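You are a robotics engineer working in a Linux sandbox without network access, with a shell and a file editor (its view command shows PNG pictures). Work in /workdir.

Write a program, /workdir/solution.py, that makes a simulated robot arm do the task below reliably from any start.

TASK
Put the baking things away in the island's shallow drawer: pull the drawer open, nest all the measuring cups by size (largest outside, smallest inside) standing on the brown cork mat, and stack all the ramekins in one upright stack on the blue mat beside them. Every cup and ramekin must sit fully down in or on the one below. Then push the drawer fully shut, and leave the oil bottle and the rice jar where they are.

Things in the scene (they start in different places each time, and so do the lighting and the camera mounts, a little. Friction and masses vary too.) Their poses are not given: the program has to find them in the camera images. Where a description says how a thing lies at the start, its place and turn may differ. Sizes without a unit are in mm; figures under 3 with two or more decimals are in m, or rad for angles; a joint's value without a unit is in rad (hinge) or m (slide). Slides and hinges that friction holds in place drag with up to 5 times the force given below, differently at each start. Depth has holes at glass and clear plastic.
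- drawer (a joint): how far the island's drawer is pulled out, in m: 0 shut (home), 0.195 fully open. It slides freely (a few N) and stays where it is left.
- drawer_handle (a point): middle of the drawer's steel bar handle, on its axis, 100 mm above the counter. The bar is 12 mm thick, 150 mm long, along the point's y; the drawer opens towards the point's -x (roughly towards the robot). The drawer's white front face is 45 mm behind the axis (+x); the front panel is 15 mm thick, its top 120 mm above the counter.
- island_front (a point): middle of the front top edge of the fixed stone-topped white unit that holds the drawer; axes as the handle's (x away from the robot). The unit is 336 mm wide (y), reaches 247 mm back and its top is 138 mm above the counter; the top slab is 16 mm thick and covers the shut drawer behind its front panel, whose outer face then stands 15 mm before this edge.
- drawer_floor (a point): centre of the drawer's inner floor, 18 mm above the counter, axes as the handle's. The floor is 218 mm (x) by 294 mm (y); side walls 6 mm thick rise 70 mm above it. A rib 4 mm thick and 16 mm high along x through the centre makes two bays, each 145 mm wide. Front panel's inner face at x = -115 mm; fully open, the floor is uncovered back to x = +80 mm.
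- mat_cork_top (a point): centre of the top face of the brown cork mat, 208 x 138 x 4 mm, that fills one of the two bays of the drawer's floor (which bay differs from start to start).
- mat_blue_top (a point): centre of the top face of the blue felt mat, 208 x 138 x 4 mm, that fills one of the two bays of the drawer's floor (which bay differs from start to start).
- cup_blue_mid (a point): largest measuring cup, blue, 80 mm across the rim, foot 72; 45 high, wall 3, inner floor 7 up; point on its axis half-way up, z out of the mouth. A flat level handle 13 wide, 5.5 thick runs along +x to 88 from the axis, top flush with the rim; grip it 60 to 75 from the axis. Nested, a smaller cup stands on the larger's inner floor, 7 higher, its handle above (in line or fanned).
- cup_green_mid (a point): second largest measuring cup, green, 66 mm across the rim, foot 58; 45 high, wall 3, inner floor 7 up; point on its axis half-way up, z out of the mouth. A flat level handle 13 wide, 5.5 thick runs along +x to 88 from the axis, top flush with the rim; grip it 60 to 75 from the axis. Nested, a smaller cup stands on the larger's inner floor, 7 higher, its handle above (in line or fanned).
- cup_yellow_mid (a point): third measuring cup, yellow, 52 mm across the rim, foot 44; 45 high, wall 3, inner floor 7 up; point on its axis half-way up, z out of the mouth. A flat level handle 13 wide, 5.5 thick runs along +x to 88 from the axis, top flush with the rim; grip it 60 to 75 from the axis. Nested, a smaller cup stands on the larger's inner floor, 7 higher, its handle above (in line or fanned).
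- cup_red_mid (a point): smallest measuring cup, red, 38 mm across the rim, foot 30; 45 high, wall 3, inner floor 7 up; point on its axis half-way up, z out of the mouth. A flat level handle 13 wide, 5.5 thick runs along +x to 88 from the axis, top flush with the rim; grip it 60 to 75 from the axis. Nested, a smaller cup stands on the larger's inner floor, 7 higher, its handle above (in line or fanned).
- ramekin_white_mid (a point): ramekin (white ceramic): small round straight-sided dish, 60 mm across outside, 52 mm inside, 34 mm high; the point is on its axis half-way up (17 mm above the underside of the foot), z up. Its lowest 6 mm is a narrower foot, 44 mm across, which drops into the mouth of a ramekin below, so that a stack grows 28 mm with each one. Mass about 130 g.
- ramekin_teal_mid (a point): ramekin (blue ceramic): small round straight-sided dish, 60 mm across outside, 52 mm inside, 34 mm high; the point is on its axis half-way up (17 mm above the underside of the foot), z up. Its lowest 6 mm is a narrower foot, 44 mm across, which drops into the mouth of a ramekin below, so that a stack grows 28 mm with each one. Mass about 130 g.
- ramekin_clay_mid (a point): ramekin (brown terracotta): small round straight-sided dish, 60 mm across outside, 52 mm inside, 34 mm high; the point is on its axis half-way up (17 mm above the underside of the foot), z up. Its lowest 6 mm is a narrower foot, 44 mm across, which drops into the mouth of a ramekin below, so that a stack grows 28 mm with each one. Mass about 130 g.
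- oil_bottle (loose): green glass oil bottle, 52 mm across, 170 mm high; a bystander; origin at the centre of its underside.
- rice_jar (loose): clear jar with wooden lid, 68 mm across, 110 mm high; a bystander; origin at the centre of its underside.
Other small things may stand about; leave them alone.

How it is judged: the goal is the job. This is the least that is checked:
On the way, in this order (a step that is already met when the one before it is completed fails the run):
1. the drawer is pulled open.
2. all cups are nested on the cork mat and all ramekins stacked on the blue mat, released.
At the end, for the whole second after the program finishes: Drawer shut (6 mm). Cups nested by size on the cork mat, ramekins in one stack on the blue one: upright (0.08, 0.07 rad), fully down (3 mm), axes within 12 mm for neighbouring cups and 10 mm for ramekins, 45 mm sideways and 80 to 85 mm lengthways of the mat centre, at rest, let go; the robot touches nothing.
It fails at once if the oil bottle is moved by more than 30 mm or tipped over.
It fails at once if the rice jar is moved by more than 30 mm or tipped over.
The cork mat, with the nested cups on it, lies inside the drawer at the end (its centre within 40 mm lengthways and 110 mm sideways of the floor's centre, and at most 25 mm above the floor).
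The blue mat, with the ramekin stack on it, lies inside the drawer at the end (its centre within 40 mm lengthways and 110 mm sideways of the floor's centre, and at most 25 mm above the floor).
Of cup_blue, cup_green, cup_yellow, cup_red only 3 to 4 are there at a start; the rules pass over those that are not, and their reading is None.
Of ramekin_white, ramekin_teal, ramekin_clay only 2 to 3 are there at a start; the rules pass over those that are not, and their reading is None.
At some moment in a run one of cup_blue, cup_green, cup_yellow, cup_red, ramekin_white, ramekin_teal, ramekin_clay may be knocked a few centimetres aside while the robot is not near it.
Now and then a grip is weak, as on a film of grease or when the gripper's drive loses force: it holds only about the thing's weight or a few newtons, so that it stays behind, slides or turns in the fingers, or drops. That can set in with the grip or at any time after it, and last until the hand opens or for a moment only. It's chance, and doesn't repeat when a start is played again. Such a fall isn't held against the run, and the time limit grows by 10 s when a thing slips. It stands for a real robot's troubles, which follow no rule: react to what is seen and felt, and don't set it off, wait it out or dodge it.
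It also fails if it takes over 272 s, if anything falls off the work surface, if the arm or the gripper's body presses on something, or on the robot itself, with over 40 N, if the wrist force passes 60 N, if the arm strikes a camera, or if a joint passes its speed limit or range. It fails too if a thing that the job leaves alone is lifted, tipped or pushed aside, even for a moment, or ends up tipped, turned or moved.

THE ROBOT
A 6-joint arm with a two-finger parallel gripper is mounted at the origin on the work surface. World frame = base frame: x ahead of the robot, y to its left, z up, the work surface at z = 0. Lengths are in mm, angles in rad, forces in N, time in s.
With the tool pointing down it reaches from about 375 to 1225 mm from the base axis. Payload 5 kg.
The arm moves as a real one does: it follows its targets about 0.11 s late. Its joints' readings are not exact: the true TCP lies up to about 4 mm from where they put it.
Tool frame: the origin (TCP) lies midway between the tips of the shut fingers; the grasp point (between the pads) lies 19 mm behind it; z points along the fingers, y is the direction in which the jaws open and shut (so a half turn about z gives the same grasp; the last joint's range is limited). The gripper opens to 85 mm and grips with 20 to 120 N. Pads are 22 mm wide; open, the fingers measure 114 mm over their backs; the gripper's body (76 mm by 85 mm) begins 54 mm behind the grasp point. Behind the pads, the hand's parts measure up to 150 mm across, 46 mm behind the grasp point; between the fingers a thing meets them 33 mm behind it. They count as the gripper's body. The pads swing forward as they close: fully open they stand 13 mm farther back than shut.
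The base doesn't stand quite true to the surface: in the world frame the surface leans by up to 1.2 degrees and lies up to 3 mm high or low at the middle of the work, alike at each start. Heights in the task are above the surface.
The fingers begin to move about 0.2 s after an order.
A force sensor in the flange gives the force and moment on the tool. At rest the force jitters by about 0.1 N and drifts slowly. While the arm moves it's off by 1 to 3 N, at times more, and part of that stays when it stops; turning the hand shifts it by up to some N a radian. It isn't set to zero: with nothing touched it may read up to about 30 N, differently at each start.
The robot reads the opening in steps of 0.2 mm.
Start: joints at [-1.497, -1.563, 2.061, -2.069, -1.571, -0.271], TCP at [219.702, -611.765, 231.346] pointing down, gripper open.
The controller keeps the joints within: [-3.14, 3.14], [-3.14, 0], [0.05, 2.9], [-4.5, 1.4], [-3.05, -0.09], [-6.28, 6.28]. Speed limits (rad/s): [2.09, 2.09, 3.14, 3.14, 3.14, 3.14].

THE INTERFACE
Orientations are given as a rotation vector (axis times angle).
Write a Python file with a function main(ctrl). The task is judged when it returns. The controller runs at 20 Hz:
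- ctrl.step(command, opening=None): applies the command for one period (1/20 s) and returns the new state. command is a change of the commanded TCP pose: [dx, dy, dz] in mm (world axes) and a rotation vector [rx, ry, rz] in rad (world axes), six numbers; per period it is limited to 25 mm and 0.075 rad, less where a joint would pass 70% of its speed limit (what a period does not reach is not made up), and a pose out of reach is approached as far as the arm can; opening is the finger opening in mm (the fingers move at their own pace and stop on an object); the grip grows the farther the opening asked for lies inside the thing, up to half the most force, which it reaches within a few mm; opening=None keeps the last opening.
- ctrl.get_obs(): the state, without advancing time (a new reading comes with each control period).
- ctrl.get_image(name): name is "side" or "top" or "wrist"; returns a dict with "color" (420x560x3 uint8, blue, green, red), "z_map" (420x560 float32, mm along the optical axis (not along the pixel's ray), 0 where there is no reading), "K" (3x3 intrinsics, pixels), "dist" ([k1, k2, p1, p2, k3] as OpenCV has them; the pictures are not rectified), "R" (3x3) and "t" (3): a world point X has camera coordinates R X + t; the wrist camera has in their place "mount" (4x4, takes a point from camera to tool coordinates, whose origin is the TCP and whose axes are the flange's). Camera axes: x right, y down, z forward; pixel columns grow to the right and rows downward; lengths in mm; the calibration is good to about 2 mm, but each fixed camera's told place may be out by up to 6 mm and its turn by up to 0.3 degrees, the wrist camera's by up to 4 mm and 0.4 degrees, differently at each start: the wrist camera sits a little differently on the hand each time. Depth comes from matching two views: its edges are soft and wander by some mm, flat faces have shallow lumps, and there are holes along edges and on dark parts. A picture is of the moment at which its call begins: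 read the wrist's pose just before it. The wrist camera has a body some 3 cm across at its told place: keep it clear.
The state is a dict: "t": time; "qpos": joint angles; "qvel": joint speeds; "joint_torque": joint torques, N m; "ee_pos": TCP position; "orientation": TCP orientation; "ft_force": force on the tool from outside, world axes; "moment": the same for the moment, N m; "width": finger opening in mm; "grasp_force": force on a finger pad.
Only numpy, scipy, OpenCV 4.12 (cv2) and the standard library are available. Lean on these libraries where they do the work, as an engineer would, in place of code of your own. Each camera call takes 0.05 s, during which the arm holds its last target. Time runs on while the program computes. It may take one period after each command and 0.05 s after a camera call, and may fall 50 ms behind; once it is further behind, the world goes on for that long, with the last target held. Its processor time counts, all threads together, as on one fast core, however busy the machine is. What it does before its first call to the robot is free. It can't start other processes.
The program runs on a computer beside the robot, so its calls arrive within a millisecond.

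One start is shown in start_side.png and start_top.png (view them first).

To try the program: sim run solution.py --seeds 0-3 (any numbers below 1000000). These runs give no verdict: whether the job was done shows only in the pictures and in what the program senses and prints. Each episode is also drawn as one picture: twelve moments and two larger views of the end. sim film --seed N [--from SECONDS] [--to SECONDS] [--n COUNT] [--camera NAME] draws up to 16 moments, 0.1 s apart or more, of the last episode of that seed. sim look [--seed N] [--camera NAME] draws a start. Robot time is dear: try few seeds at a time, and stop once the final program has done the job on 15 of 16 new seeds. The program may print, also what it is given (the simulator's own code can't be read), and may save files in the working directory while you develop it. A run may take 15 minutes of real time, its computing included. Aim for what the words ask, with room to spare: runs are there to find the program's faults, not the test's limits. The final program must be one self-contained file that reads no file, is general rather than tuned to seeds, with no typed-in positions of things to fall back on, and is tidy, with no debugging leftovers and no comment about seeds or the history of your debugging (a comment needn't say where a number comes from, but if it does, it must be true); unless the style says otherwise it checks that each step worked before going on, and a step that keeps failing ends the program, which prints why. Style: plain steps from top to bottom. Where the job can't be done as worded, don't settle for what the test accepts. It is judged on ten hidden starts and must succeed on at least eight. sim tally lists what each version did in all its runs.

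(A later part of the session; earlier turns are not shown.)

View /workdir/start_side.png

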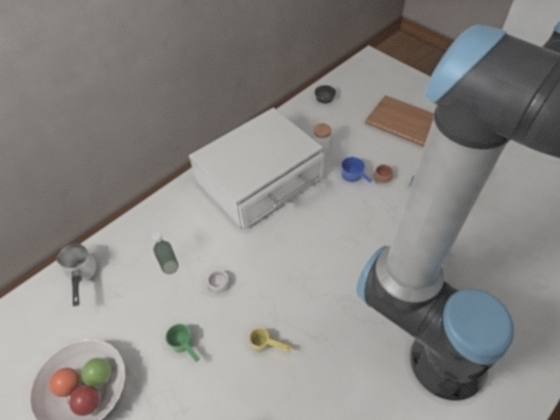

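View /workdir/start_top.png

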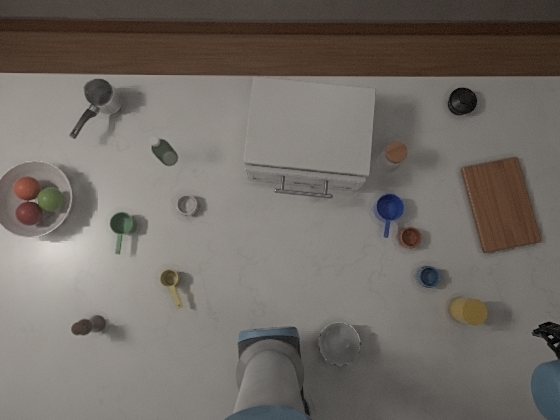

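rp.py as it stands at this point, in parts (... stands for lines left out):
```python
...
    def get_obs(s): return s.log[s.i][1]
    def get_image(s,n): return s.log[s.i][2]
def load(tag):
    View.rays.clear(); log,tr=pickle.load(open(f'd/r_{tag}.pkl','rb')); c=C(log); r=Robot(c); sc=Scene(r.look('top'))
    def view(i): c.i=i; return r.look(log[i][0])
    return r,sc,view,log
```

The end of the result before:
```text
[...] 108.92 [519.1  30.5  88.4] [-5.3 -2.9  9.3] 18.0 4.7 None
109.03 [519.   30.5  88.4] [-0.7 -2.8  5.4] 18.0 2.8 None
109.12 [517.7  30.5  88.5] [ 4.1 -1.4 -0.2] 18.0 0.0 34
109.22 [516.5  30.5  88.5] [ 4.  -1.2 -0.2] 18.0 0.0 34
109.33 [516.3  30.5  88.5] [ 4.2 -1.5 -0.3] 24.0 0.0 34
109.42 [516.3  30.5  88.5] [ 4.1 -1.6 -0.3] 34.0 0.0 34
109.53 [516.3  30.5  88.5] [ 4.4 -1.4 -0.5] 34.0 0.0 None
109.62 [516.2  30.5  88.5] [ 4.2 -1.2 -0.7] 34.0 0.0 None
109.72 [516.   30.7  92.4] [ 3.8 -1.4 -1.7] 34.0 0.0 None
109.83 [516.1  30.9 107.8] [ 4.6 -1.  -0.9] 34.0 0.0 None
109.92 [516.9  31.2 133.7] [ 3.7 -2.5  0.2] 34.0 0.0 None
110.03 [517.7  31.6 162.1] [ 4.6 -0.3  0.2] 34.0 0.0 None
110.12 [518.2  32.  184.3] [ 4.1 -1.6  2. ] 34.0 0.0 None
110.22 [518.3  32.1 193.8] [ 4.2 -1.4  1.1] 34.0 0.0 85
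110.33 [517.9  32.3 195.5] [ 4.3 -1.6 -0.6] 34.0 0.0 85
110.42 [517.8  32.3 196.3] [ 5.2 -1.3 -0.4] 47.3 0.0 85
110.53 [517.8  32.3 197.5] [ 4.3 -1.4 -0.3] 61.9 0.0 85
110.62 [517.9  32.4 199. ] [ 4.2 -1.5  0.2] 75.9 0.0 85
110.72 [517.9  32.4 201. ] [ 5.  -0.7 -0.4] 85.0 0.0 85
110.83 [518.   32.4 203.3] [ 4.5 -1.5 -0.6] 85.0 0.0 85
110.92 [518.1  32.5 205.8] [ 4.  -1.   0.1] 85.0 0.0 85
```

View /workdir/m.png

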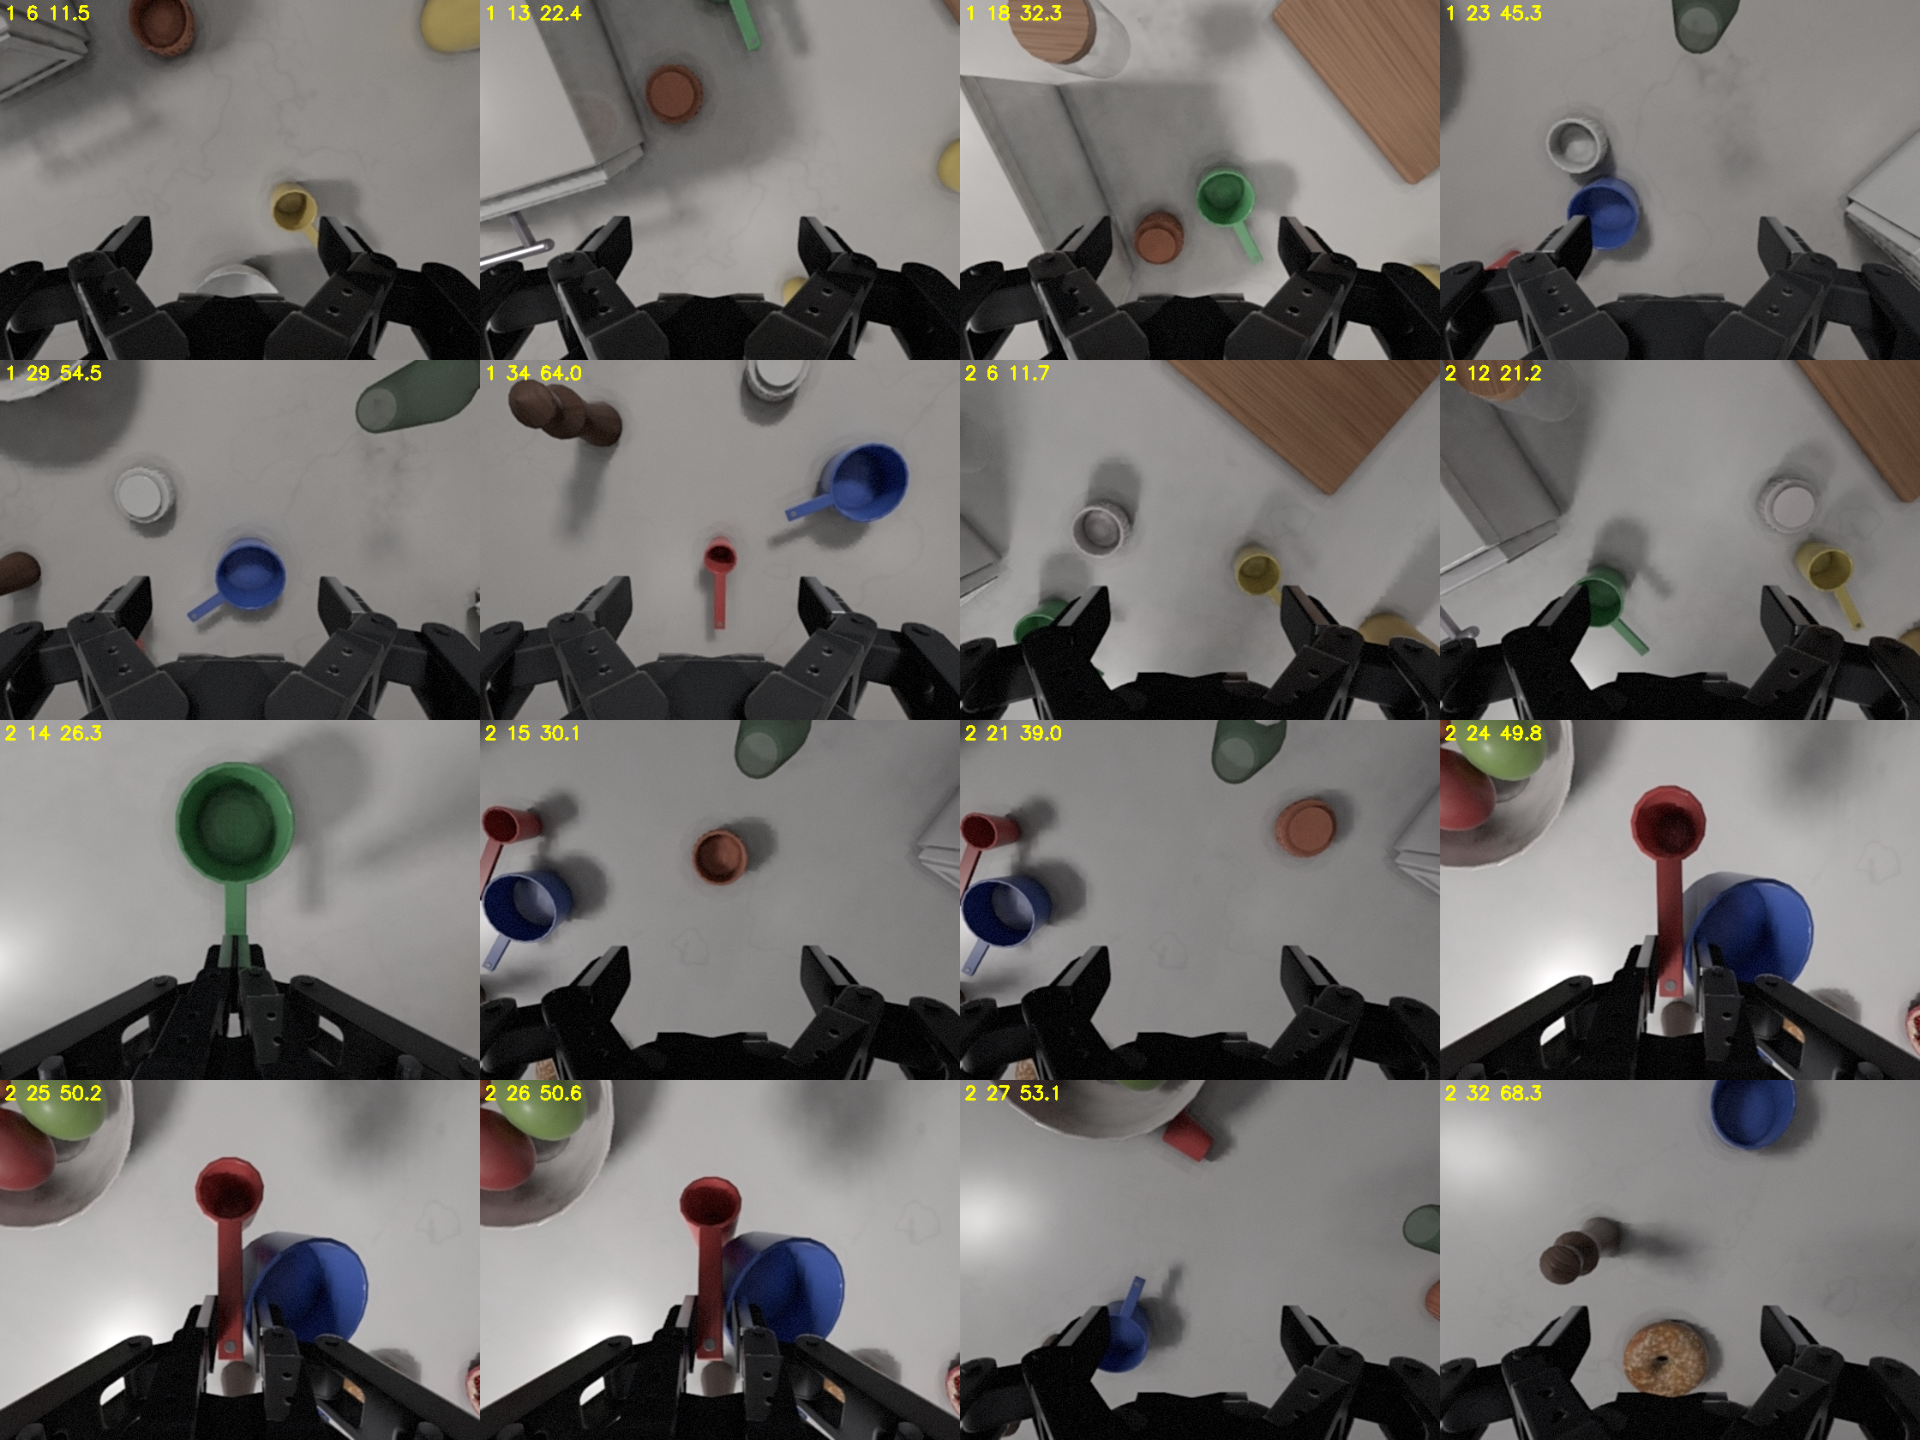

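```bash
cd /workdir; python3 sheet.py 2 35.5 37.2; cp m.png m2.png; python3 sheet.py 1 19 20.5; python3 -c "
import cv2,numpy as np
cv2.imwrite('m.png',np.vstack([cv2.imread('m2.png'),cv2.imread('m.png')]))"
```

View /workdir/m.png

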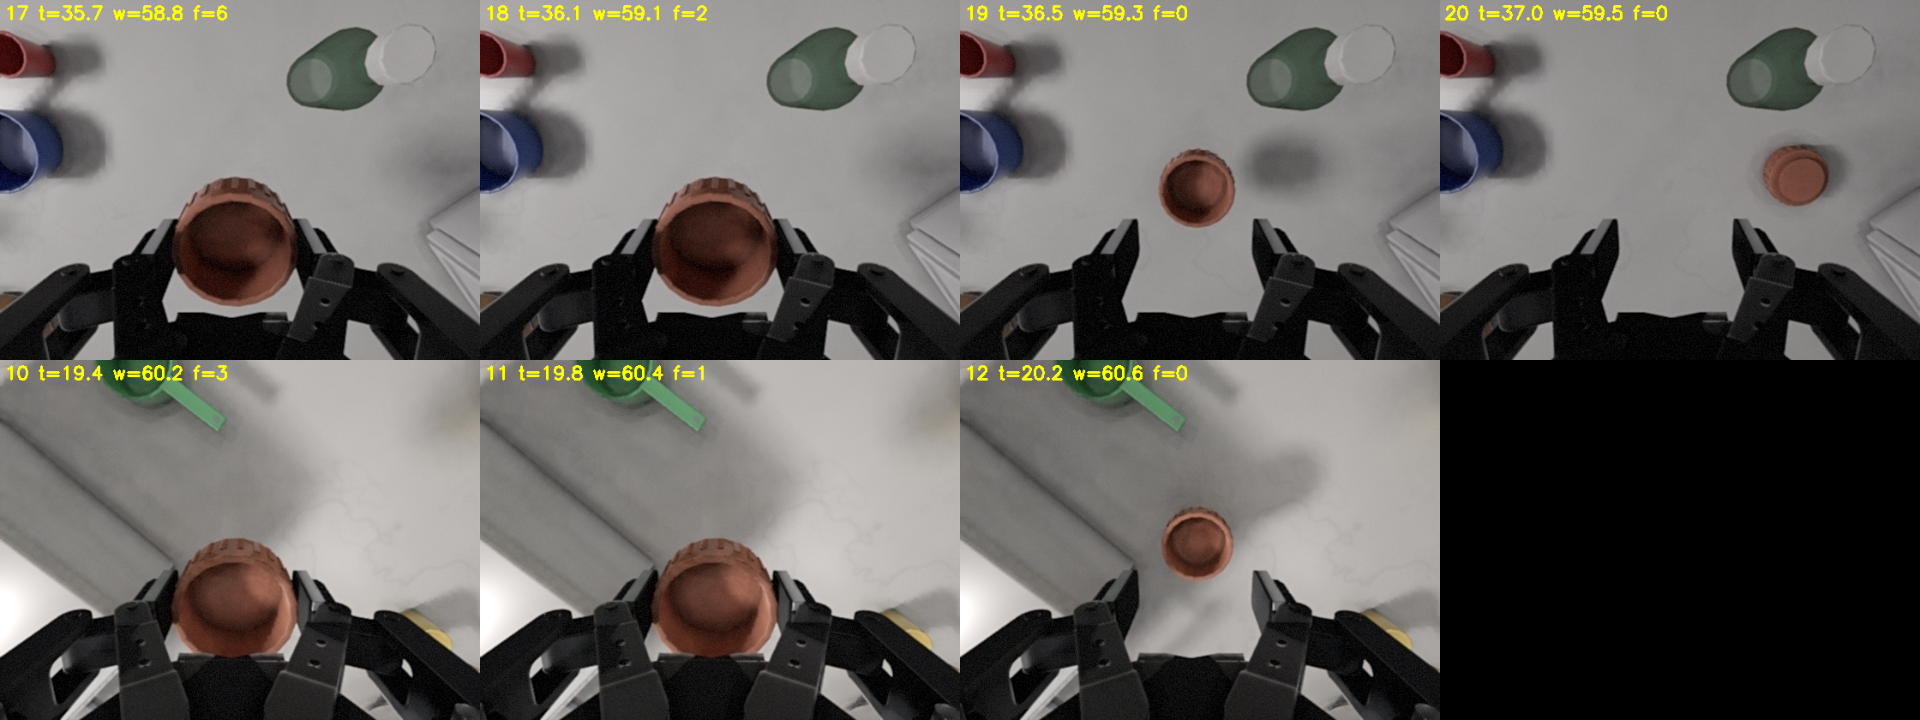

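```bash
cd /workdir; python3 - <<'E'
import numpy as np,pickle
log,tr=pickle.load(open('d/r_80910.pkl','rb'))
d=[180.7,0,0,174.15,119.85,116.55];a=[0,-612.7,-571.55,0,0,0];al=[np.pi/2,0,0,np.pi/2,-np.pi/2,0]
for o,_ in tr[::400]:
    T=np.diag([-1,-1,1,1.]);P=[]
    for i,q in enumerate(o['qpos']):
        c,s,ca,sa=np.cos(q),np.sin(q),np.cos(al[i]),np.sin(al[i])
        T=T@np.array([[c,-s*ca,s*sa,a[i]*c],[s,c*ca,-c*sa,a[i]*s],[0,sa,ca,d[i]],[0,0,0,1]]);P.append(T[:3,3])
    print((P[4]-o['ee_pos']).round(1),(P[3]-P[4]).round(),(P[2]-P[4]).round())
E
python3 - <<'E'
s=open('/workdir/solution.py').read()
def between(a,b,new):
    global s
    i=s.index(a); j=s.index(b,i) if b else len(s); s=s[:i]+new+s[j:]
def rep(a,b):
    global s
    assert a in s,a
    s=s.replace(a,b)
rep('''CARRY_Z = 152               # underside of a carried dish: clears the island
''','''CARRY_GAP = 14              # room under a carried dish
MAX_LEAN = np.radians(45)   # of the hand, when it turns a dish upright
''')
rep("np.radians([-24, 12, 48, -24])","np.radians([48, 12, -24, 48])")
rep('''def level(point, yaw=0.0):
    return Pose(np.array(point, float), Rotation.from_euler("z", yaw))
''','''def level(point, yaw=0.0):
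    return Pose(np.array(point, float), Rotation.from_euler("z", yaw))


def leaning(point, yaw, lean):
    """A frame whose z is tipped towards the heading yaw."""
    return Pose(np.array(point, float), Rotation.from_euler("ZY", [yaw, lean]))
''')
rep('''    def yaw(self):''','''    def axis(self):
        return self.r.apply(UP)

    @property
    def yaw(self):''')
rep("np.clip(self.r.apply(UP)[2], -1, 1)","np.clip(self.axis[2], -1, 1)")
between("def outline(","def thin(",'''def outline(kind, pose):
    """Points along a dish's rim, foot and handle."""
    circle = np.array([heading(a) for a in np.linspace(0, 2 * np.pi, 36)])
    corners = kind.profile[3:-1]
    points = [radius * circle + z * UP for radius, z in corners]
    return np.vstack([pose.apply(np.vstack(points)), handle_outline(kind, pose)])


def handle_outline(kind, pose):
    along = np.linspace(kind.radius + 6, HANDLE_END, 12 if kind.is_cup else 0)
    return pose.apply(np.reshape([(x, y, kind.height) for x in along for y in (-6, 6)], (-1, 3)))


def middle(kind, pose):
    return pose.apply(kind.height / 2 * UP)


''')
rep("def __init__(self, name, image, camera, hand=None):","def __init__(self, name, image, camera, hand=None):")
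between("def ring_candidates","# ---------------------------------------------------------------- the robot",'''def ring_candidates(view, kind, near, reach, base):
    """Likeliest poses near a point for a hollow rim of this kind's size and colour on the level base."""
    cell = 2.5
    steps = np.arange(-reach - 50, reach + 50, cell)
    xy = np.dstack(np.meshgrid(near[0] + steps, near[1] + steps, indexing="ij"))
    top = base + kind.height
    height = view.on_plane(view.points[..., 2], xy, top)
    on_rim = (np.abs(height - top) < 7).astype(np.float32)
    filled = np.clip(np.nan_to_num(height - base) / kind.height, 0, 1)
    radius = np.hypot(*np.mgrid[-17:18, -17:18]) * cell

    def mean_over(layer, low, high):
        kernel = ((radius >= low) & (radius <= high)).astype(np.float32)
        return cv2.filter2D(layer, -1, kernel / kernel.sum())

    score = mean_over(on_rim, kind.rim - 1.5, kind.rim + 1.5) - 0.5 * mean_over(filled, 0, kind.rim - 9)
    peaks = np.argwhere((score == ndimage.maximum_filter(score, 7)) & (score > 0.15))
    angles = np.linspace(-np.pi, np.pi, 120, endpoint=False)
    spokes = np.stack([np.cos(angles), np.sin(angles)], 1)[:, None]
    for peak in sorted(map(tuple, peaks), key=lambda at: -score[at])[:8]:
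        wall = view.on_plane(view.colour, xy[peak] + spokes * (kind.rim - np.arange(4.0))[:, None], top)
        wall = wall[np.isfinite(wall[..., 0])]
        if len(wall) and view.has_colour(kind, np.median(wall, axis=0))[0]:
            beyond = np.linspace(kind.radius + 5, HANDLE_END - 4, 16)[:, None]
            miss = np.abs(view.on_plane(view.points[..., 2], xy[peak] + spokes * beyond, top) - top)
            miss = ndimage.uniform_filter1d(np.fmin(miss, 12).mean(1), 3, mode="wrap")
            yield level([*xy[peak], base], angles[np.argmin(miss)])


def fit_dish(kind, points, eye, pose, gates=(9, 4)):
    """Refine a dish's pose on depth points seen from eye, heeding those within ever narrower gates."""
    centre = level(kind.height / 2 * UP)

    def change(x):
        return centre * Pose(x[:3], Rotation.from_rotvec(x[3:] / 40)) * centre.inv()

    def residual(x, local, local_eye):
        return np.r_[surface_distance(kind, change(x).local(local), local_eye), 0.05 * x]

    for gate in gates:
        local, local_eye = pose.local(points), pose.local(eye)
        local = thin(local[np.linalg.norm(local - centre.p, axis=1) < (100 if kind.is_cup else 40) + gate], 5000)
        local = thin(local[surface_distance(kind, local, local_eye) < gate], 500)
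        if len(local) < 60:
            break
        pose = pose * change(least_squares(residual, np.zeros(6), loss="cauchy", f_scale=gate / 5, xtol=1e-2,
                                           ftol=1e-3, max_nfev=20, args=(local, local_eye)).x)
    return pose


def agreement(kind, points, eye, pose):
    """Share of the points that lie on the dish."""
    return np.mean(surface_distance(kind, pose.local(thin(points, 800)), pose.local(eye)) < 1.8)


def find_standing(view, kind, near, reach, base):
    """Pose of an empty dish that stands about upright on the level base, or None."""
    for guess in ring_candidates(view, kind, near, reach, base):
        close = np.linalg.norm(view.points[..., :2] - guess.p[:2], axis=2) < 100
        points = view.points[view.solid & close & (view.points[..., 2] > base + 4)]
        pose = fit_dish(kind, points, view.camera.p, guess)
        x, y, z = pose.local(points).T
        on_rim = np.hypot(np.hypot(x, y) - kind.rim, z - kind.height) < 2.5
        rim_seen = np.mean(np.histogram(np.arctan2(y, x)[on_rim], 24, (-np.pi, np.pi))[0] > 0)
        inside = (np.hypot(x, y) < kind.rim - 6) & (z < kind.height + 25)
        if rim_seen > 0.65 and np.sum(z[inside] > 22) <= 0.2 * inside.sum() and pose.tilt < 0.3:
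            return pose
    return None


def find_lying(view, kind, patch):
    """Pose of a dish that lies anyhow and covers a patch of the picture, or None."""
    points = thin(view.points[patch & view.solid], 1500)
    body = cv2.morphologyEx(ndimage.binary_fill_holes(patch).astype(np.uint8), cv2.MORPH_OPEN, np.ones((19, 19)))
    body = view.points[(body > 0) & patch & view.solid]
    if len(body) < 150:
        return None
    centre, top = body.mean(0), np.percentile(body[:, 2], 98)
    tip = points[np.argsort(np.linalg.norm(points - centre, axis=1))[-20:]].mean(0)
    guesses = []
    for tilt in np.radians([0, 45, 90, 135, 180]):
        for yaw in np.arange(0, 2 * np.pi, np.pi / 4 if 0 < tilt < 3 else 7):
            depth = kind.radius * np.sin(tilt) + kind.height / 2 * abs(np.cos(tilt))
            frame = leaning([*centre[:2], top - depth], yaw, tilt)
            guesses.append(frame * level(-kind.height / 2 * UP, bearing(frame.local(tip))))
    sample = thin(points, 250)
    guesses = [fit_dish(kind, sample, view.camera.p, guess, gates=(20,)) for guess in guesses]
    guesses.sort(key=lambda pose: -agreement(kind, sample, view.camera.p, pose))
    poses = [fit_dish(kind, points, view.camera.p, guess) for guess in guesses[:4]]
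    best = max(poses, key=lambda pose: agreement(kind, points, view.camera.p, pose))
    return best if agreement(kind, points, view.camera.p, best) > 0.75 else None


def find_in_hand(view, kind, expected):
    """Pose of the held dish in the hand's frame, or None. It may have swung or sagged between the pads."""
    solid = view.solid[::2, ::2]
    points = view.hand.local(view.points[::2, ::2][solid])
    centre, reach = (np.zeros(3), 115) if kind.is_cup else (middle(kind, expected), 41)
    close = np.linalg.norm(points - centre, axis=1) < reach
    if close.sum() < 150:
        return None
    points = points[close][view.has_colour(kind, view.colour[::2, ::2][solid][close])]
    if len(points) < 150:
        return None
    eye, pivot, sample = view.hand.local(view.camera.p), (8 if kind.is_cup else 20) * UP, thin(points, 300)
    guesses = [leaning(pivot - sag * UP, 0, swing) * level(-pivot) * expected
               for swing in np.radians(np.arange(-100, 101, 10)) for sag in (0, 8)]
    guesses.sort(key=lambda pose: np.minimum(surface_distance(kind, pose.local(sample)), 8).mean())
    for guess in guesses[:3]:
        pose = fit_dish(kind, points, eye, guess)
        if agreement(kind, points, eye, pose) > 0.55:
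            return pose
    return None


''')
between("class Robot:","    @property\n    def hand",'''def path_between(start, goal):
    """Path of the hand, as a function of the share done, with its length and turn.

    It curves round the base, and turns the hand without winding up the wrist.
    """
    def coordinates(pose):
        lean = (Rotation.from_euler("z", -pose.yaw) * pose.r).as_rotvec()
        around = bearing(pose.p)
        return np.r_[np.hypot(*pose.p[:2]), around, pose.p[2], around + wrap(pose.yaw - around), lean]

    first, last = coordinates(start), coordinates(goal)
    change = last - first

    def path(share):
        c = first + share * change
        return Pose(c[0] * heading(c[1]) + c[2] * UP, Rotation.from_euler("z", c[3]) * Rotation.from_rotvec(c[4:]))

    return (path, np.linalg.norm(change[:3] * [1, max(first[0], last[0]), 1]),
            abs(change[3]) + np.linalg.norm(change[4:]))


class Robot:
    """Moves the hand. Its frame has z up when the fingers point down, and the camera on its +x side."""

    def __init__(self, ctrl):
        self.ctrl = ctrl
        self.state = ctrl.get_obs()
        self.counter = level([0, 0, 0])
        self.top_camera_error = 0.0
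        self.find_counter()
        self.home = self.target = self.last_held = self.hand

    def find_counter(self):
        """The top camera gives the counter's lean, the wrist camera its height."""
        points = self.look("top").points[::4, ::4].reshape(-1, 3)
        points = points[np.abs(points[:, 2]) < 30]
        design = np.c_[points[:, :2], np.ones(len(points))]
        a, b, c = least_squares(lambda x: design @ x - points[:, 2], np.zeros(3), lambda x: design,
                                loss="cauchy", f_scale=2.0, x_scale="jac").x
        self.counter = Pose(c * UP, Rotation.align_vectors([[-a, -b, 1]], [UP])[0])
        self.top_camera_error = self.look().ground(self.hand.p)
        self.counter = self.counter * level(self.top_camera_error * UP)

''')
rep('''        return self.state["width"]
''','''        return self.state["width"]

    @property
    def grip_force(self):
        return self.state["grasp_force"]
''')
rep("return View(name, image, self.counter.inv() * camera)","return View(name, image, (self.counter.inv() * camera).shifted(self.top_camera_error * UP))")
rep('''        self.target = pose

''','''        self.target = pose
        if self.grip_force > 1:
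            self.last_held = pose

''')
between("    def move(self","            if not settle",'''    def move(self, goal, opening=None, settle=True):
        """Smooth move through free space."""
        for _ in range(TRIES):
            path, length, turn = path_between(self.target, goal)
            seconds = max(np.pi / 2 * length / 400, np.pi / 2 * turn / 1.4, np.sqrt(length / 400))
            for share in 0.5 - 0.5 * np.cos(np.linspace(0, np.pi, int(RATE * seconds) + 2)[1:]):
                self.step(path(share), opening)
''')
between("    def rise(","# ---------------------------------------------------------------- what is where",'''    def rise(self, z):
        if self.target.p[2] < z - 1:
            self.move(self.target.at_height(z), settle=False)

    def travel(self, goal, opening):
        self.rise(TRAVEL_Z)
        self.move(goal, opening)

    def feel(self, goal, speed, limit, rest=None):
        """Straight move to a point. Stops, giving False, if it meets over limit newtons or drops its load."""
        rest = self.force if rest is None else rest
        least_width = self.width - 3 if self.grip_force > 1 else -1
        start = self.target
        length = np.linalg.norm(goal - start.p)
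        direction = (goal - start.p) / max(length, 1e-6)
        done = pace = 0.0
        periods_at_goal = 0
        while periods_at_goal < 3:
            pace = min(pace + 400 / RATE, speed, np.sqrt(2 * 300 * (length - done)) + 2)
            done = min(length, done + pace / RATE)
            periods_at_goal += done == length
            self.step(start.shifted(done * direction))
            if (rest - self.force) @ direction > limit or self.width < least_width:
                reached = (self.hand.p - start.p) @ direction
                self.step(start.shifted(np.clip(reached, done - 15, done) * direction))
                self.wait(0.15)
                return False
        return True


''')
between("    def unit_edges","    def gap_to_drawer_path",'''    @staticmethod
    def unit_boxes(opening):
        """The island's and the drawer's parts, each as its lowest and highest corner."""
        fixed = [((0, -ISLAND_HALF, 122), (ISLAND_DEPTH, ISLAND_HALF, ISLAND_TOP))]
        sliding = [((-15, -165, 0), (0, 165, PANEL_TOP)),                       # front panel
                   ((0, -153, 0), (6, 153, WALL_TOP)),                          # front wall
                   ((0, -153, 0), (230, 153, MAT_TOP)),                         # floor and mats
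                   ((0, -2, 0), (230, 2, 34)),                                  # rib
                   ((BAR_X - 6, -80, BAR_Z - 6), (-15, 80, BAR_Z + 6))]         # bar and its posts
        for side in (1, -1):
            fixed.append(((0, 161 * side - 7, 0), (ISLAND_DEPTH, 161 * side + 7, ISLAND_TOP)))
            sliding.append(((0, 150 * side - 3, 0), (230, 150 * side + 3, WALL_TOP)))
        return np.vstack([fixed, np.array(sliding) - [opening, 0, 0]])

    def unit_edges(self, opening):
        """Points along the upper edges of those parts."""
        lines = []
        for (x0, y0, _), (x1, y1, z) in self.unit_boxes(opening):
            corners = [(x0, y0, z), (x1, y0, z), (x1, y1, z), (x0, y1, z), (x0, y0, z)]
            lines += [np.linspace(a, b, int(np.linalg.norm(np.subtract(a, b)) / 6) + 2)
                      for a, b in zip(corners, corners[1:])]
        return self.island.apply(np.vstack(lines))

''')
rep("WALL_TOP, WALL_Y = 88, 150","WALL_TOP = 88")
between("    def others(",None,'''    def others(self, kind):
        """Points on all that is known to stand about, but for one dish."""
        dishes = [outline(other, pose) for other, pose in self.dishes.items() if other != kind]
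        return np.vstack([self.clutter, self.unit_edges(self.opening), *dishes])

    def strange_patches(self, view, kind):
        """Patches of a picture, largest first, that have this kind's colour and are nothing else known."""
        margin, least_area = (5, 200) if view.hand else (12, 25)
        height = view.points[..., 2] - view.ground(view.camera.p)
        mask = view.valid & (height > margin) & (height < 178)
        if mask.any():
            mask[mask] = view.has_colour(kind, view.colour[mask])
        points = view.points[mask]
        strange = cKDTree(self.clutter[:, :2]).query(points[:, :2], distance_upper_bound=12)[0] > 12
        for low, high in self.unit_boxes(self.opening):
            strange &= box_distance(self.island.local(points), (low + high) / 2, (high - low) / 2) > margin
        for other, pose in self.dishes.items():
            if other != kind:
                strange[strange] = surface_distance(other, pose.local(points[strange])) > margin - 1
        mask[mask] = strange
        core = ndimage.binary_opening(mask & view.solid, np.ones((2, 2)))
        labels, _ = ndimage.label(ndimage.binary_closing(core, np.ones((7, 7) if view.hand else (3, 3))))
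        areas = np.bincount(labels[mask], minlength=1)[1:]
        return [mask & (labels == i + 1) for i in np.argsort(-areas)[:3] if areas[i] > least_area]

    def free_spots(self, kind, near, handle_yaw):
        """Places on the counter, best first, with room for a dish and for the hand to take it again."""
        spots = np.mgrid[200:850:15.0, -700:701:15.0, 0:1].reshape(3, -1).T
        distance = np.linalg.norm(spots, axis=1)
        spots = spots[(distance > 440) & (distance < 850)]
        others = self.others(kind)
        low, tall = cKDTree(others[:, :2]), cKDTree(others[others[:, 2] > 65, :2])
        room = np.full(len(spots), np.inf)
        for offset, size in [(0, kind.radius), (HANDLE_GRIP, 20)][:1 + kind.is_cup]:
            at = spots + offset * heading(handle_yaw)
            room = np.minimum.reduce([room, low.query(at[:, :2])[0] - size - 25, tall.query(at[:, :2])[0] - 75,
                                      self.gap_to_drawer_path(at) - 75,
                                      np.where(self.bare.query(at[:, :2])[0] < 45, np.inf, -1)])
        cost = np.linalg.norm(spots[:, :2] - near[:2], axis=1) - 8 * np.minimum(room, 12)
        return spots[room >= 0][np.argsort(cost[room >= 0])]


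# ---------------------------------------------------------------- choosing a grip

@dataclass
class Grip:
    hand: Pose
    opening: float          # on the way in
    width: float            # of what is gripped
    liking: float = 0.0     # weighed against mm of clearance


def setback(opening):
    """How far the fingertips stand behind the hand's origin."""
    return 13 * (opening / 85) ** 2.3


def hand_parts(opening, tips):
    """The hand as boxes, each with its centre and half size in x and y, and the z at which it begins."""
    half = opening / 2
    return [((0, 0), (12, half + 15), tips),                    # fingers and the space between
            ((0, 0), (15, half + 33), 42 + tips),               # their links
            ((0, 0), (20, max(half + 33, 64)), 62),             # knuckles
            ((0, 0), (39, 43), 72),                             # body
            ((60, 0), (28, 25), 124),                           # camera
            ((0, 0), (55, 55), 165)]                            # wrist


def clearance(grip, obstacles):
    """Sideways gap between obstacle points and the open hand as it comes in along its axis."""
    wrist = grip.hand.apply(WRIST_Z * UP)
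    if min(np.hypot(*wrist[:2]), np.hypot(*grip.hand.p[:2])) < 310:
        return -1.0
    if grip.hand.tilt > 0.1:
        # Leaning brings the forearm's end down, and the hand up against the sides of things.
        outward = heading(bearing(wrist) - np.arcsin(ARM_OFFSET / np.hypot(*wrist[:2])))
        forearm = wrist[2] - 70 + 120 * min(grip.hand.axis @ outward, 0)
        tall = obstacles[obstacles[:, 2] > forearm]
        if forearm < 125 or np.any(np.linalg.norm(tall[:, :2] - wrist[:2], axis=1) < 230):
            return -1.0
        obstacles = np.vstack([obstacles * [1, 1, share] for share in (1, 0.75, 0.5)])
    points = grip.hand.local(obstacles)
    gaps = [box_distance(points[points[:, 2] > bottom - 2, :2], centre, half)
            for centre, half, bottom in hand_parts(grip.opening, setback(grip.width))]
    return np.concatenate(gaps + [[50.0]]).min()


def best_grip(grips, obstacles):
    """The best liked of the grips that have room, and its clearance; (None, 0) if none has."""
    gaps = np.array([clearance(grip, obstacles) for grip in grips])
    if not np.any(gaps > 2.5):
        return None, 0.0
    best = np.argmax(np.where(gaps > 2.5, np.minimum(gaps, 12) + [grip.liking for grip in grips], -np.inf))
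    return grips[best], gaps[best]


def usual_grips(kind, pose):
    """Grips fit for stacking: a cup by its handle, with the camera over the bowl; a ramekin round its wall."""
    if pose.tilt > (0.4 if kind.is_cup else 0.15):
        return []
    if kind.is_cup:
        return [Grip(level(pose.apply([along, 0, kind.height]) - 11 * UP, pose.yaw + np.pi), opening, 13, -rank)
                for rank, (along, opening) in enumerate([(HANDLE_GRIP, 36), (HANDLE_GRIP, 27), (62, 27), (75, 27)])]
    centre = pose.apply([0, 0, 22]) - 13 * UP
    return [Grip(level(centre, bearing(centre) + turn), opening, 60, opening / 5 - abs(turn))
            for opening in (82, 72) for turn in np.radians(np.arange(-120, 121, 10))]


def rescue_grips(kind, pose):
    """Grips for a dish that is hemmed in or has fallen over; leaning towards its mouth helps to right it."""
    all_round = np.radians(np.arange(0, 360, 15))
    if pose.tilt < 0.3:
        ways = [(yaw, lean, -15 * abs(lean)) for yaw in all_round for lean in (0, 0.35, -0.35)]
    elif pose.tilt > np.pi - 0.3:
        yaws = bearing(pose.r.apply([0, 1, 0])) + np.array([0, np.pi]) if kind.is_cup else all_round
        ways = [(yaw, lean, 30 * abs(lean)) for yaw in yaws for lean in (0, 0.3, -0.3, 0.72, -0.72)]
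    else:
        ways = [(bearing(sign * pose.axis), sign * lean, 30 * lean)
                for sign in (1, -1) for lean in np.minimum([-0.3, 0, 0.35, 0.72], pose.tilt)]
    width = 2 * kind.radius - 3 * kind.is_cup
    floor = outline(kind, pose)[:, 2].min()
    grips = []
    for yaw, lean, liking in ways:
        hand = leaning(pose.apply([0, 0, 20 if pose.tilt > 0.3 else kind.height - 12]), yaw, lean)
        spare = (hand.p[2] - floor - 5 - 11 * abs(np.sin(lean))) / np.cos(lean)
        hand = hand * level(-(min(8, spare) + setback(width)) * UP)
        liking -= abs(wrap(yaw - bearing(hand.p))) + 10 * (width > 70)
        grips += [Grip(hand, min(85, width + more), width, liking + more / 5) for more in (22, 12)]
    if pose.tilt < 0.3 and kind.radius > 25:
        for angle in all_round:
            wall = pose.apply(kind.rim * heading(angle) + (kind.height - 14) * UP)
            grips += [Grip(level(wall, pose.yaw + angle + turn), 20, 5, -6) for turn in (-np.pi / 2, np.pi / 2)]
    return grips


def obstacles_round(scene, view, kind, pose):
    """Points on what stands round a dish: what the wrist camera sees, and the tall things it may miss."""
    points = view.points[cv2.erode(view.solid.astype(np.uint8), np.ones((2, 2))) > 0]
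    points = points[(np.linalg.norm(points[:, :2] - pose.p[:2], axis=1) < 190)
                    & (points[:, 2] > view.ground(pose.p) + 6) & (points[:, 2] < view.hand.p[2] - 15)]
    points = thin(points, 5000)
    points = points[surface_distance(kind, pose.local(points)) > 5]
    known = scene.others(kind)
    known = known[(known[:, 2] > 85) & (np.linalg.norm(known[:, :2] - pose.p[:2], axis=1) < 450)]
    return np.vstack([points, known])


# ---------------------------------------------------------------- finding a dish

def look_down_on(robot, point, yaw=None):
    yaw = bearing(point) if yaw is None else yaw
    distance = np.hypot(*point[:2])
    point = np.r_[point[:2] * np.clip(distance, 360, 1000) / distance, TRAVEL_Z]
    robot.travel(level(point - 25 * heading(yaw), yaw), 85)
    return robot.look()


def look_at_drawer(robot, scene):
    robot.travel(scene.island * level([BAR_X - 0.3 * scene.opening, 0, 225]), 85)
    return robot.look()


def places_to_search(robot, scene, kind):
    """Where a dish was last known to be, then wherever the drawer or the counter shows something like it."""
    yield middle(kind, scene.dishes[kind])
    view = look_at_drawer(robot, scene)
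    scene.measure_opening(view)
    for patch in scene.strange_patches(view, kind):
        yield view.points[patch].mean(0)
    robot.travel(robot.home, 85)
    view = robot.look("top")
    for patch in scene.strange_patches(view, kind):
        yield view.points[patch].mean(0)


def locate(robot, scene, kind):
    """Find a dish and look straight down on it. Returns its pose and the picture."""
    for place in places_to_search(robot, scene, kind):
        for _ in range(3):
            view = look_down_on(robot, place)
            pose = find_standing(view, kind, place, 130, view.ground(place))
            patches = scene.strange_patches(view, kind) if pose is None else []
            for patch in patches:
                pose = pose or find_lying(view, kind, patch)
            if pose is None and not patches:
                break
            seen = view.points[patches[0]].mean(0) if pose is None else middle(kind, pose)
            if np.linalg.norm((seen - place)[:2]) > 30:
                place = seen
            elif pose is None:
                break
            else:
                moved = np.linalg.norm((seen - middle(kind, scene.dishes[kind]))[:2])
                if moved > 25:
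                    print(f"the {kind.name} is {moved:.0f} mm from where it was")
                scene.dishes[kind] = pose
                return pose, view
    raise Failure(f"the {kind.name} is not to be found")


# ---------------------------------------------------------------- handling a dish

def check_hold(robot, scene, kind, expected, view=None):
    """How the dish now lies in the hand; None if it is gone."""
    held = find_in_hand(view or robot.look(), kind, expected) if robot.width > 0.8 else None
    if held is None and robot.grip_force > 20:
        robot.wait(0.3)
        held = find_in_hand(robot.look(), kind, expected)
    if held is None:
        print(f"the {kind.name} slipped from the hand")
        scene.dishes[kind] = level([*middle(kind, robot.last_held * expected)[:2], 0])
    return held


def has_shifted(kind, before, after, distance, angle):
    return (np.linalg.norm(middle(kind, after) - middle(kind, before)) > distance
            or np.linalg.norm(after.axis - before.axis) > angle)


def take(robot, scene, kind, pose, grip):
    """Grip a dish and lift it a little. Returns its pose in the hand, or None."""
    axis = grip.hand.axis
    robot.move(grip.hand.shifted(axis * (TRAVEL_Z - grip.hand.p[2]) / axis[2]), grip.opening)
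    robot.move(grip.hand.shifted(45 * axis), settle=False)
    robot.wait(0.25)
    view = robot.look()
    close = view.solid & (np.linalg.norm(view.points - middle(kind, pose), axis=2) < 100)
    points = view.points[close & (view.points[..., 2] > outline(kind, pose)[:, 2].min() + 4)]
    if (np.sum(surface_distance(kind, pose.local(thin(points, 3000))) < 3) < 60
            or has_shifted(kind, pose, fit_dish(kind, points, view.camera.p, pose), 6, 0.2)):
        print(f"the {kind.name} has moved since it was seen")
        return None
    tight = grip.opening - grip.width < 10
    if not robot.feel(grip.hand.p, 15 if tight else 60, 8):
        print(f"the hand met something on its way to the {kind.name}")
        return None

    robot.set_fingers(0)
    expected = robot.hand.inv() * pose
    if robot.width > 0.8 and abs(robot.width + 2 - grip.width) < (3 if grip.width == 13 else 7):
        robot.move(robot.target.shifted(30 * UP))
        held = find_in_hand(robot.look(), kind, expected) if robot.width > 0.8 else None
        if held is not None and robot.grip_force > 15 and (pose.tilt > 0.1 or not has_shifted(kind, expected, held, 16, 0.2)):
            return held
        if robot.width > 0.8:
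            robot.feel(grip.hand.p, 15, 4)
    print(f"the grip on the {kind.name} did not hold")
    robot.set_fingers(grip.opening)
    return None


def carry(robot, scene, kind, held, point, yaw):
    """Bring the upright hand over a point, with its load no higher than the way demands."""
    load = outline(kind, held)
    low, high = load.min(0), load.max(0)
    parts = hand_parts(robot.width, 0) + [((low + high)[:2] / 2, (high - low)[:2] / 2, low[2])]
    start = level(robot.target.p, robot.target.yaw)
    path, length, turn = path_between(start, level([*point[:2], start.p[2]], yaw))
    obstacles = scene.others(kind)
    obstacles = obstacles[obstacles[:, 2] > 45]
    z = max(start.p[2], 50 + CARRY_GAP - low[2])
    for share in np.linspace(0, 1, int(length / 20 + turn / 0.2) + 2):
        around = path(share).local(obstacles)[:, :2]
        for centre, half, bottom in parts:
            under = obstacles[box_distance(around, centre, half) < 12, 2]
            z = max(z, under.max(initial=0) + CARRY_GAP - bottom)
    robot.rise(z)
    if robot.target.tilt > 0.01:
        robot.move(start.at_height(z), settle=False)
    robot.move(level([*point[:2], z], yaw))


def set_down(robot, scene, kind, held, hand, entry):
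    """Lower the held dish until the hand is at a pose, and let go.

    entry is how far above there the dish comes to things that it may touch. Gives False,
    with the hand still shut, if the dish has shifted in the hand or is stopped short.
    """
    robot.move(hand.at_height(max(robot.target.p[2], hand.p[2] + entry + 16)), settle=False)
    robot.move(hand.shifted((entry + 16) * UP))
    now = find_in_hand(robot.look(), kind, held) if robot.width > 0.8 else None
    if now is None or has_shifted(kind, held, now, 2.5, 0.06):
        print(f"the {kind.name} has shifted in the hand")
        return False
    width = robot.width
    if robot.feel(hand.p + (4 if kind.is_cup else entry + 2) * UP, 55, 6):
        robot.feel(hand.p - UP, 10, 2.5)
    if robot.width > width - 3:
        if robot.hand.p[2] - hand.p[2] > 3.5:
            print(f"the {kind.name} met something {robot.hand.p[2] - hand.p[2]:.0f} mm above its place")
            return False
        robot.set_fingers(min(85, width + 15))
    scene.dishes[kind] = hand * held
    return True


def place_on_counter(scene, kind, held, near):
    """A pose of the hand, its height aside, that sets the held dish down on a free spot as upright as can be.

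    A dish that is upside down is only turned onto its side: the next grip finishes the turn.
    """
    swing = np.arctan2(held.axis[0], held.axis[2])
    aim = 0 if abs(swing) < 2.0 else np.sign(swing) * np.pi / 2
    lean = np.clip(aim - swing, -MAX_LEAN, MAX_LEAN) if abs(swing) < 2.7 else 0.0
    handle_yaw = scene.island.yaw + np.pi
    plain = abs(swing) < 0.2
    obstacles = scene.others(kind)
    for spot in scene.free_spots(kind, near, handle_yaw)[:200]:
        if plain:
            yaws = [handle_yaw - held.yaw if kind.is_cup else bearing(spot)]
        else:
            yaws = bearing(spot) + np.array([-np.pi / 2, np.pi / 2])
        around = obstacles[np.linalg.norm(obstacles[:, :2] - spot[:2], axis=1) < 450]
        for yaw in yaws:
            hand = leaning(np.zeros(3), yaw, lean)
            load = outline(kind, hand * held)
            hand = hand.shifted(spot - [*middle(kind, hand * held)[:2], load[:, 2].min()])
            # A dish that is not upright yet also needs room for the next, leaning, grip.
            hands = [hand] + [leaning(spot + 10 * UP, yaw, sign * 0.72) for sign in (1, -1) if abs(swing) > 1.2]
            if (cKDTree(around[:, :2]).query((load + hand.p)[:, :2])[0].min() > 20
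                    and all(clearance(Grip(pose, 82, 60), around) > 4 for pose in hands)):
                return hand
    raise Failure(f"there is no free place for the {kind.name}")


def set_aside(robot, scene, kind, held):
    """Put the held dish down on the counter."""
    for _ in range(TRIES):
        hand = place_on_counter(scene, kind, held, middle(kind, robot.target * held))
        carry(robot, scene, kind, held, hand.p, hand.yaw)
        view = robot.look()
        now = check_hold(robot, scene, kind, held, view)
        if now is None:
            return
        if not has_shifted(kind, held, now, 6, 0.1):
            sink = outline(kind, hand * now)[:, 2].min() - view.ground(middle(kind, hand * now))
            if set_down(robot, scene, kind, now, hand.shifted(-sink * UP), 2):
                return
        held = check_hold(robot, scene, kind, now)
        if held is None:
            return
    raise Failure(f"the {kind.name} cannot be set down on the counter")


def fetch(robot, scene, kind):
    """Get a dish into the hand, upright and in the usual grip. Returns its pose in the hand."""
    for _ in range(2 * TRIES):
        pose, view = locate(robot, scene, kind)
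        obstacles = obstacles_round(scene, view, kind, pose)
        grip, _ = best_grip(usual_grips(kind, pose), obstacles)
        if grip is not None:
            held = take(robot, scene, kind, pose, grip)
            if held is not None:
                return held
            continue
        print(f"the {kind.name} is hemmed in" if pose.tilt < 0.3 else
              f"the {kind.name} is tipped by {np.degrees(pose.tilt):.0f} degrees")
        if pose.tilt < 0.3:
            obstacles = np.vstack([obstacles, handle_outline(kind, pose)])
        grip, _ = best_grip(rescue_grips(kind, pose), obstacles)
        if grip is None:
            raise Failure(f"there is no room to grip the {kind.name}")
        held = take(robot, scene, kind, pose, grip)
        if held is not None:
            set_aside(robot, scene, kind, held)
    raise Failure(f"the {kind.name} cannot be picked up")


def sits_right(view, scene, kind, reach):
    """Whether a dish is seen upright, at its height and within reach of where it was put."""
    place = scene.dishes[kind].p
    pose = find_standing(view, kind, place, reach, place[2])
    if pose is None:
        return False
    scene.dishes[kind] = pose
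    print(kind.name, "off", (pose.p - place).round(1), "tilt", round(pose.tilt, 3))
    return pose.tilt < 0.05 and abs(pose.p[2] - place[2]) < 2.5 and np.linalg.norm((pose.p - place)[:2]) < reach


def put_away(robot, scene, kind, stack):
    """One try at putting a dish on its mat or on the stack there. True if it then sits fully down."""
    side = scene.cork_side if kind.is_cup else -scene.cork_side
    held = fetch(robot, scene, kind)
    place = scene.island.apply([MAT_X - scene.opening - (0 if kind.is_cup else 18), side * MAT_Y, MAT_TOP])
    # A ramekin goes in with the jaws along the drawer, where the hand has most room.
    hand_yaw = scene.island.yaw + side * (HANDLE_FAN[len(stack)] if kind.is_cup else np.pi / 2)
    for _ in range(TRIES):
        # The hand waits to one side, so that one picture shows both the stack and how the dish is held.
        aside = np.zeros(3)
        if stack:
            place = scene.dishes[stack[-1]].p + kind.rise * UP
            aside = [8, -side * (1.55 * kind.radius + stack[-1].radius + 5), 0] if kind.is_cup else [-62, 0, 0]
        carry(robot, scene, kind, held, level(place, hand_yaw).apply(aside - held.p), hand_yaw)
        view = robot.look()
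        held = check_hold(robot, scene, kind, held, view)
        if held is None:
            return False
        if held.tilt > 0.15 or (not kind.is_cup and held.p[2] < -20):
            print(f"the {kind.name} has slid in the hand")
            break
        if stack:
            if not sits_right(view, scene, stack[-1], 45):
                print(f"the {stack.pop().name} is no longer in its place")
                break
            place = scene.dishes[stack[-1]].p + kind.rise * UP
        hand = level(place, hand_yaw + held.yaw) * held.inv()
        if set_down(robot, scene, kind, held, hand, kind.height - kind.rise if stack else 2):
            if sits_right(look_down_on(robot, place, hand_yaw), scene, kind, 7 if stack else 25):
                return True
            print(f"the {kind.name} does not sit right")
            return False
    held = check_hold(robot, scene, kind, held)
    if held is not None:
        set_aside(robot, scene, kind, held)
    return False


def build_stack(robot, scene, kinds, stack):
    """Add to the stack, in order, the dishes that it still lacks."""
    setbacks = 0
    while len(stack) < len(kinds):
        kind = kinds[len(stack)]
        if put_away(robot, scene, kind, stack):
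            stack.append(kind)
        else:
            setbacks += 1
            if setbacks > TRIES:
                raise Failure(f"the {kind.name} cannot be put away")


# ---------------------------------------------------------------- the drawer

def in_the_way(scene, kind):
    """Whether the opening drawer would hit a dish, or leave too little room to grip it."""
    pose = scene.dishes[kind]
    wide_grips = [grip for grip in usual_grips(kind, pose) if grip.opening > grip.width + 20]
    return (scene.gap_to_drawer_path(outline(kind, pose)).min() < 10
            or best_grip(wide_grips, scene.unit_edges(FULL_OPEN))[1] < 10)


def clear_the_way(robot, scene):
    for _ in range(2 * TRIES):
        kind = next((kind for kind in scene.dishes if in_the_way(scene, kind)), None)
        if kind is None:
            return
        print(f"moving the {kind.name} out of the drawer's way")
        set_aside(robot, scene, kind, fetch(robot, scene, kind))
        locate(robot, scene, kind)
    raise Failure("the drawer's way cannot be cleared")


def slide_drawer(robot, scene, opening):
    """Take the bar between the fingers and slide the drawer to an opening, slowly at the end.

    The fingers stay a little apart, so that the bar can shift along them and the drawer cannot bind.
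    """
    def bar(at):
        return scene.island.apply([BAR_X - at, 0, BAR_Z - 14])

    slack = 3.0
    way = 1 if opening > scene.opening else -1
    hand = level(bar(scene.opening), scene.island.yaw + np.pi / 2)
    robot.travel(hand.at_height(TRAVEL_Z), 38)
    rest = robot.force
    robot.move(hand.shifted(35 * UP), settle=False)
    if robot.feel(hand.p, 50, 10, rest):
        robot.set_fingers(12 + 2 * slack)
        if abs(opening - scene.opening) < 12 or robot.feel(bar(opening - 5 * way), 80, 35, rest):
            robot.feel(bar(opening + (slack if way > 0 else -slack - 8)), 5, 5)
        robot.move(robot.target.shifted(way * slack * heading(scene.island.yaw)), settle=False)
        robot.set_fingers(34)
    scene.opening = opening


def open_drawer(robot, scene):
    for _ in range(TRIES):
        slide_drawer(robot, scene, FULL_OPEN - 2)
        view = look_at_drawer(robot, scene)
        scene.measure_opening(view)
        if scene.opening > FULL_OPEN - 10:
            print(f"the drawer is {scene.opening:.0f} mm open")
            scene.measure_mats(view)
            return
    raise Failure(f"the drawer opens only {scene.opening:.0f} mm")


def shut_drawer(robot, scene):
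    for _ in range(TRIES):
        slide_drawer(robot, scene, 0)
        scene.measure_opening(look_at_drawer(robot, scene))
        if scene.opening < 3:
            print(f"the drawer is shut to {scene.opening:.1f} mm")
            return
    raise Failure(f"the drawer stays {scene.opening:.0f} mm open")


# ---------------------------------------------------------------- the job

def do_job(ctrl):
    # 1. See from above what is there.
    robot = Robot(ctrl)
    scene = Scene(robot.look("top"))
    cups = [kind for kind in CUPS if kind in scene.dishes]
    ramekins = [kind for kind in RAMEKINS if kind in scene.dishes]
    print("found:", ", ".join(kind.name for kind in scene.dishes))
    if len(cups) < 3 or len(ramekins) < 2:
        raise Failure("some cups or ramekins are not to be seen")

    # 2. Move aside the dishes that stand in the drawer's way.
    clear_the_way(robot, scene)

    # 3. Pull the drawer open.
    scene.measure_island(look_at_drawer(robot, scene))
    open_drawer(robot, scene)

    # 4. Nest the cups, largest first, stack the ramekins, and see that both still stand right.
    nest, stack = [], []
    for _ in range(TRIES):
        build_stack(robot, scene, cups, nest)
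        build_stack(robot, scene, ramekins, stack)
        view = look_at_drawer(robot, scene)
        scene.measure_opening(view)
        upset = [pile for pile in (nest, stack) if not sits_right(view, scene, pile[-1], 30)]
        if not upset:
            break
        for pile in upset:
            print(f"the {pile.pop().name} is no longer in its place")
    else:
        raise Failure("the dishes do not stay in their places")

    # 5. Push the drawer shut.
    shut_drawer(robot, scene)


def main(ctrl):
    try:
        do_job(ctrl)
        print("done: everything is put away and the drawer is shut")
    except Failure as reason:
        print("gave up:", reason)
''')
rep('''UP = np.array''','''WRIST_Z = 290               # from the fingertips to the middle of the wrist
ARM_OFFSET = 174            # of the wrist, sideways from the plane of the arm
UP = np.array''')
open('/workdir/solution.py','w').write(s)
E
cat > t8.py <<'E'
from rp import *
import time
class C2(C):
    def get_image(s,n):
        if s.i==0 and n=='wrist': return s.w
        return s.log[s.i][2]
def load2(tag,p):
    View.rays.clear(); log,tr=pickle.load(open(f'd/r_{tag}.pkl','rb')); c=C2(log); c.w=pickle.load(open(f'd/p_{p}.pkl','rb'))['wrist']; r=Robot(c); sc=Scene(r.look('top'))
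    def view(i): c.i=i; return r.look(log[i][0])
    return r,sc,view,log
K={k.name:k for k in CUPS+RAMEKINS}
for tag,p,cases in ((1,39969,[(6,'yellow cup'),(13,'clay ramekin'),(18,'green cup'),(18,'clay ramekin'),(23,'blue cup'),(29,'white ramekin'),(34,'red cup'),(34,'blue cup')]),(2,11998,[(12,'white ramekin'),(21,'clay ramekin'),(27,'red cup'),(27,'blue cup')])):
    r,sc,view,log=load2(tag,p); print(r.top_camera_error)
    for i,n in cases:
        v=view(i);k=K[n];t=time.process_time()
        st=find_standing(v,k,v.hand.p,130,v.ground(v.hand.p)); P=sc.strange_patches(v,k)
        print(i,n,'standing',st and st.p.round(1),[int(x.sum()) for x in P],round(time.process_time()-t,2))
        for x in P:
            t=time.process_time(); q=find_lying(v,k,x); print('    ',q and (q.p.round(1),round(q.tilt,2),round(agreement(k,v.points[x&v.solid],v.camera.p,q),2)),round(time.process_time()-t,2))
            if q:
                t=time.process_time(); ob=obstacles_round(sc,v,k,q); g,gap=best_grip(rescue_grips(k,q),ob); print('      grip',g and (g.hand.p.round(),round(g.hand.yaw,2),round(g.hand.tilt,2),g.opening,round(gap)),round(time.process_time()-t,2))
                if g: t=time.process_time(); h=place_on_counter(sc,k,g.hand.inv()*q,q.p); print('      place',h.p.round(),round(h.yaw,2),round(h.tilt,2),round((h*g.hand.inv()*q).tilt,2),round(time.process_time()-t,2))
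E
OMP_NUM_THREADS=1 python3 t8.py
```

```text
[ 2.000e-01 -3.000e-01  2.891e+02] [ -9. 120.  -0.] [-183.  107.   -0.]
[  4.2   4.8 288.9] [-64. 101.  -1.] [-211.    8.   -1.]
[  1.3   5.8 288.9] [-107.   54.   -1.] [-185. -102.   -1.]
[  3.6   5.  288.8] [-116.  -29.    2.] [ -74. -198.    2.]
[  2.7   5.6 288.9] [-119.   16.    1.] [-143. -156.    1.]
[  4.5   4.8 289.2] [-108.   52.    1.] [-183. -106.    1.]
Traceback (most recent call last):
  File "/workdir/t8.py", line 1, in <module>
    from rp import *
  File "/workdir/rp.py", line 1, in <module>
    import solution as S, pickle, numpy as np, sys
  File "/workdir/solution.py", line 239, in <module>
    class Grip:
    ^^^^^^^^^^^
  File "/workdir/solution.py", line 240, in Grip
    hand: Pose
          ^^^^
NameError: name 'Pose' is not defined
```

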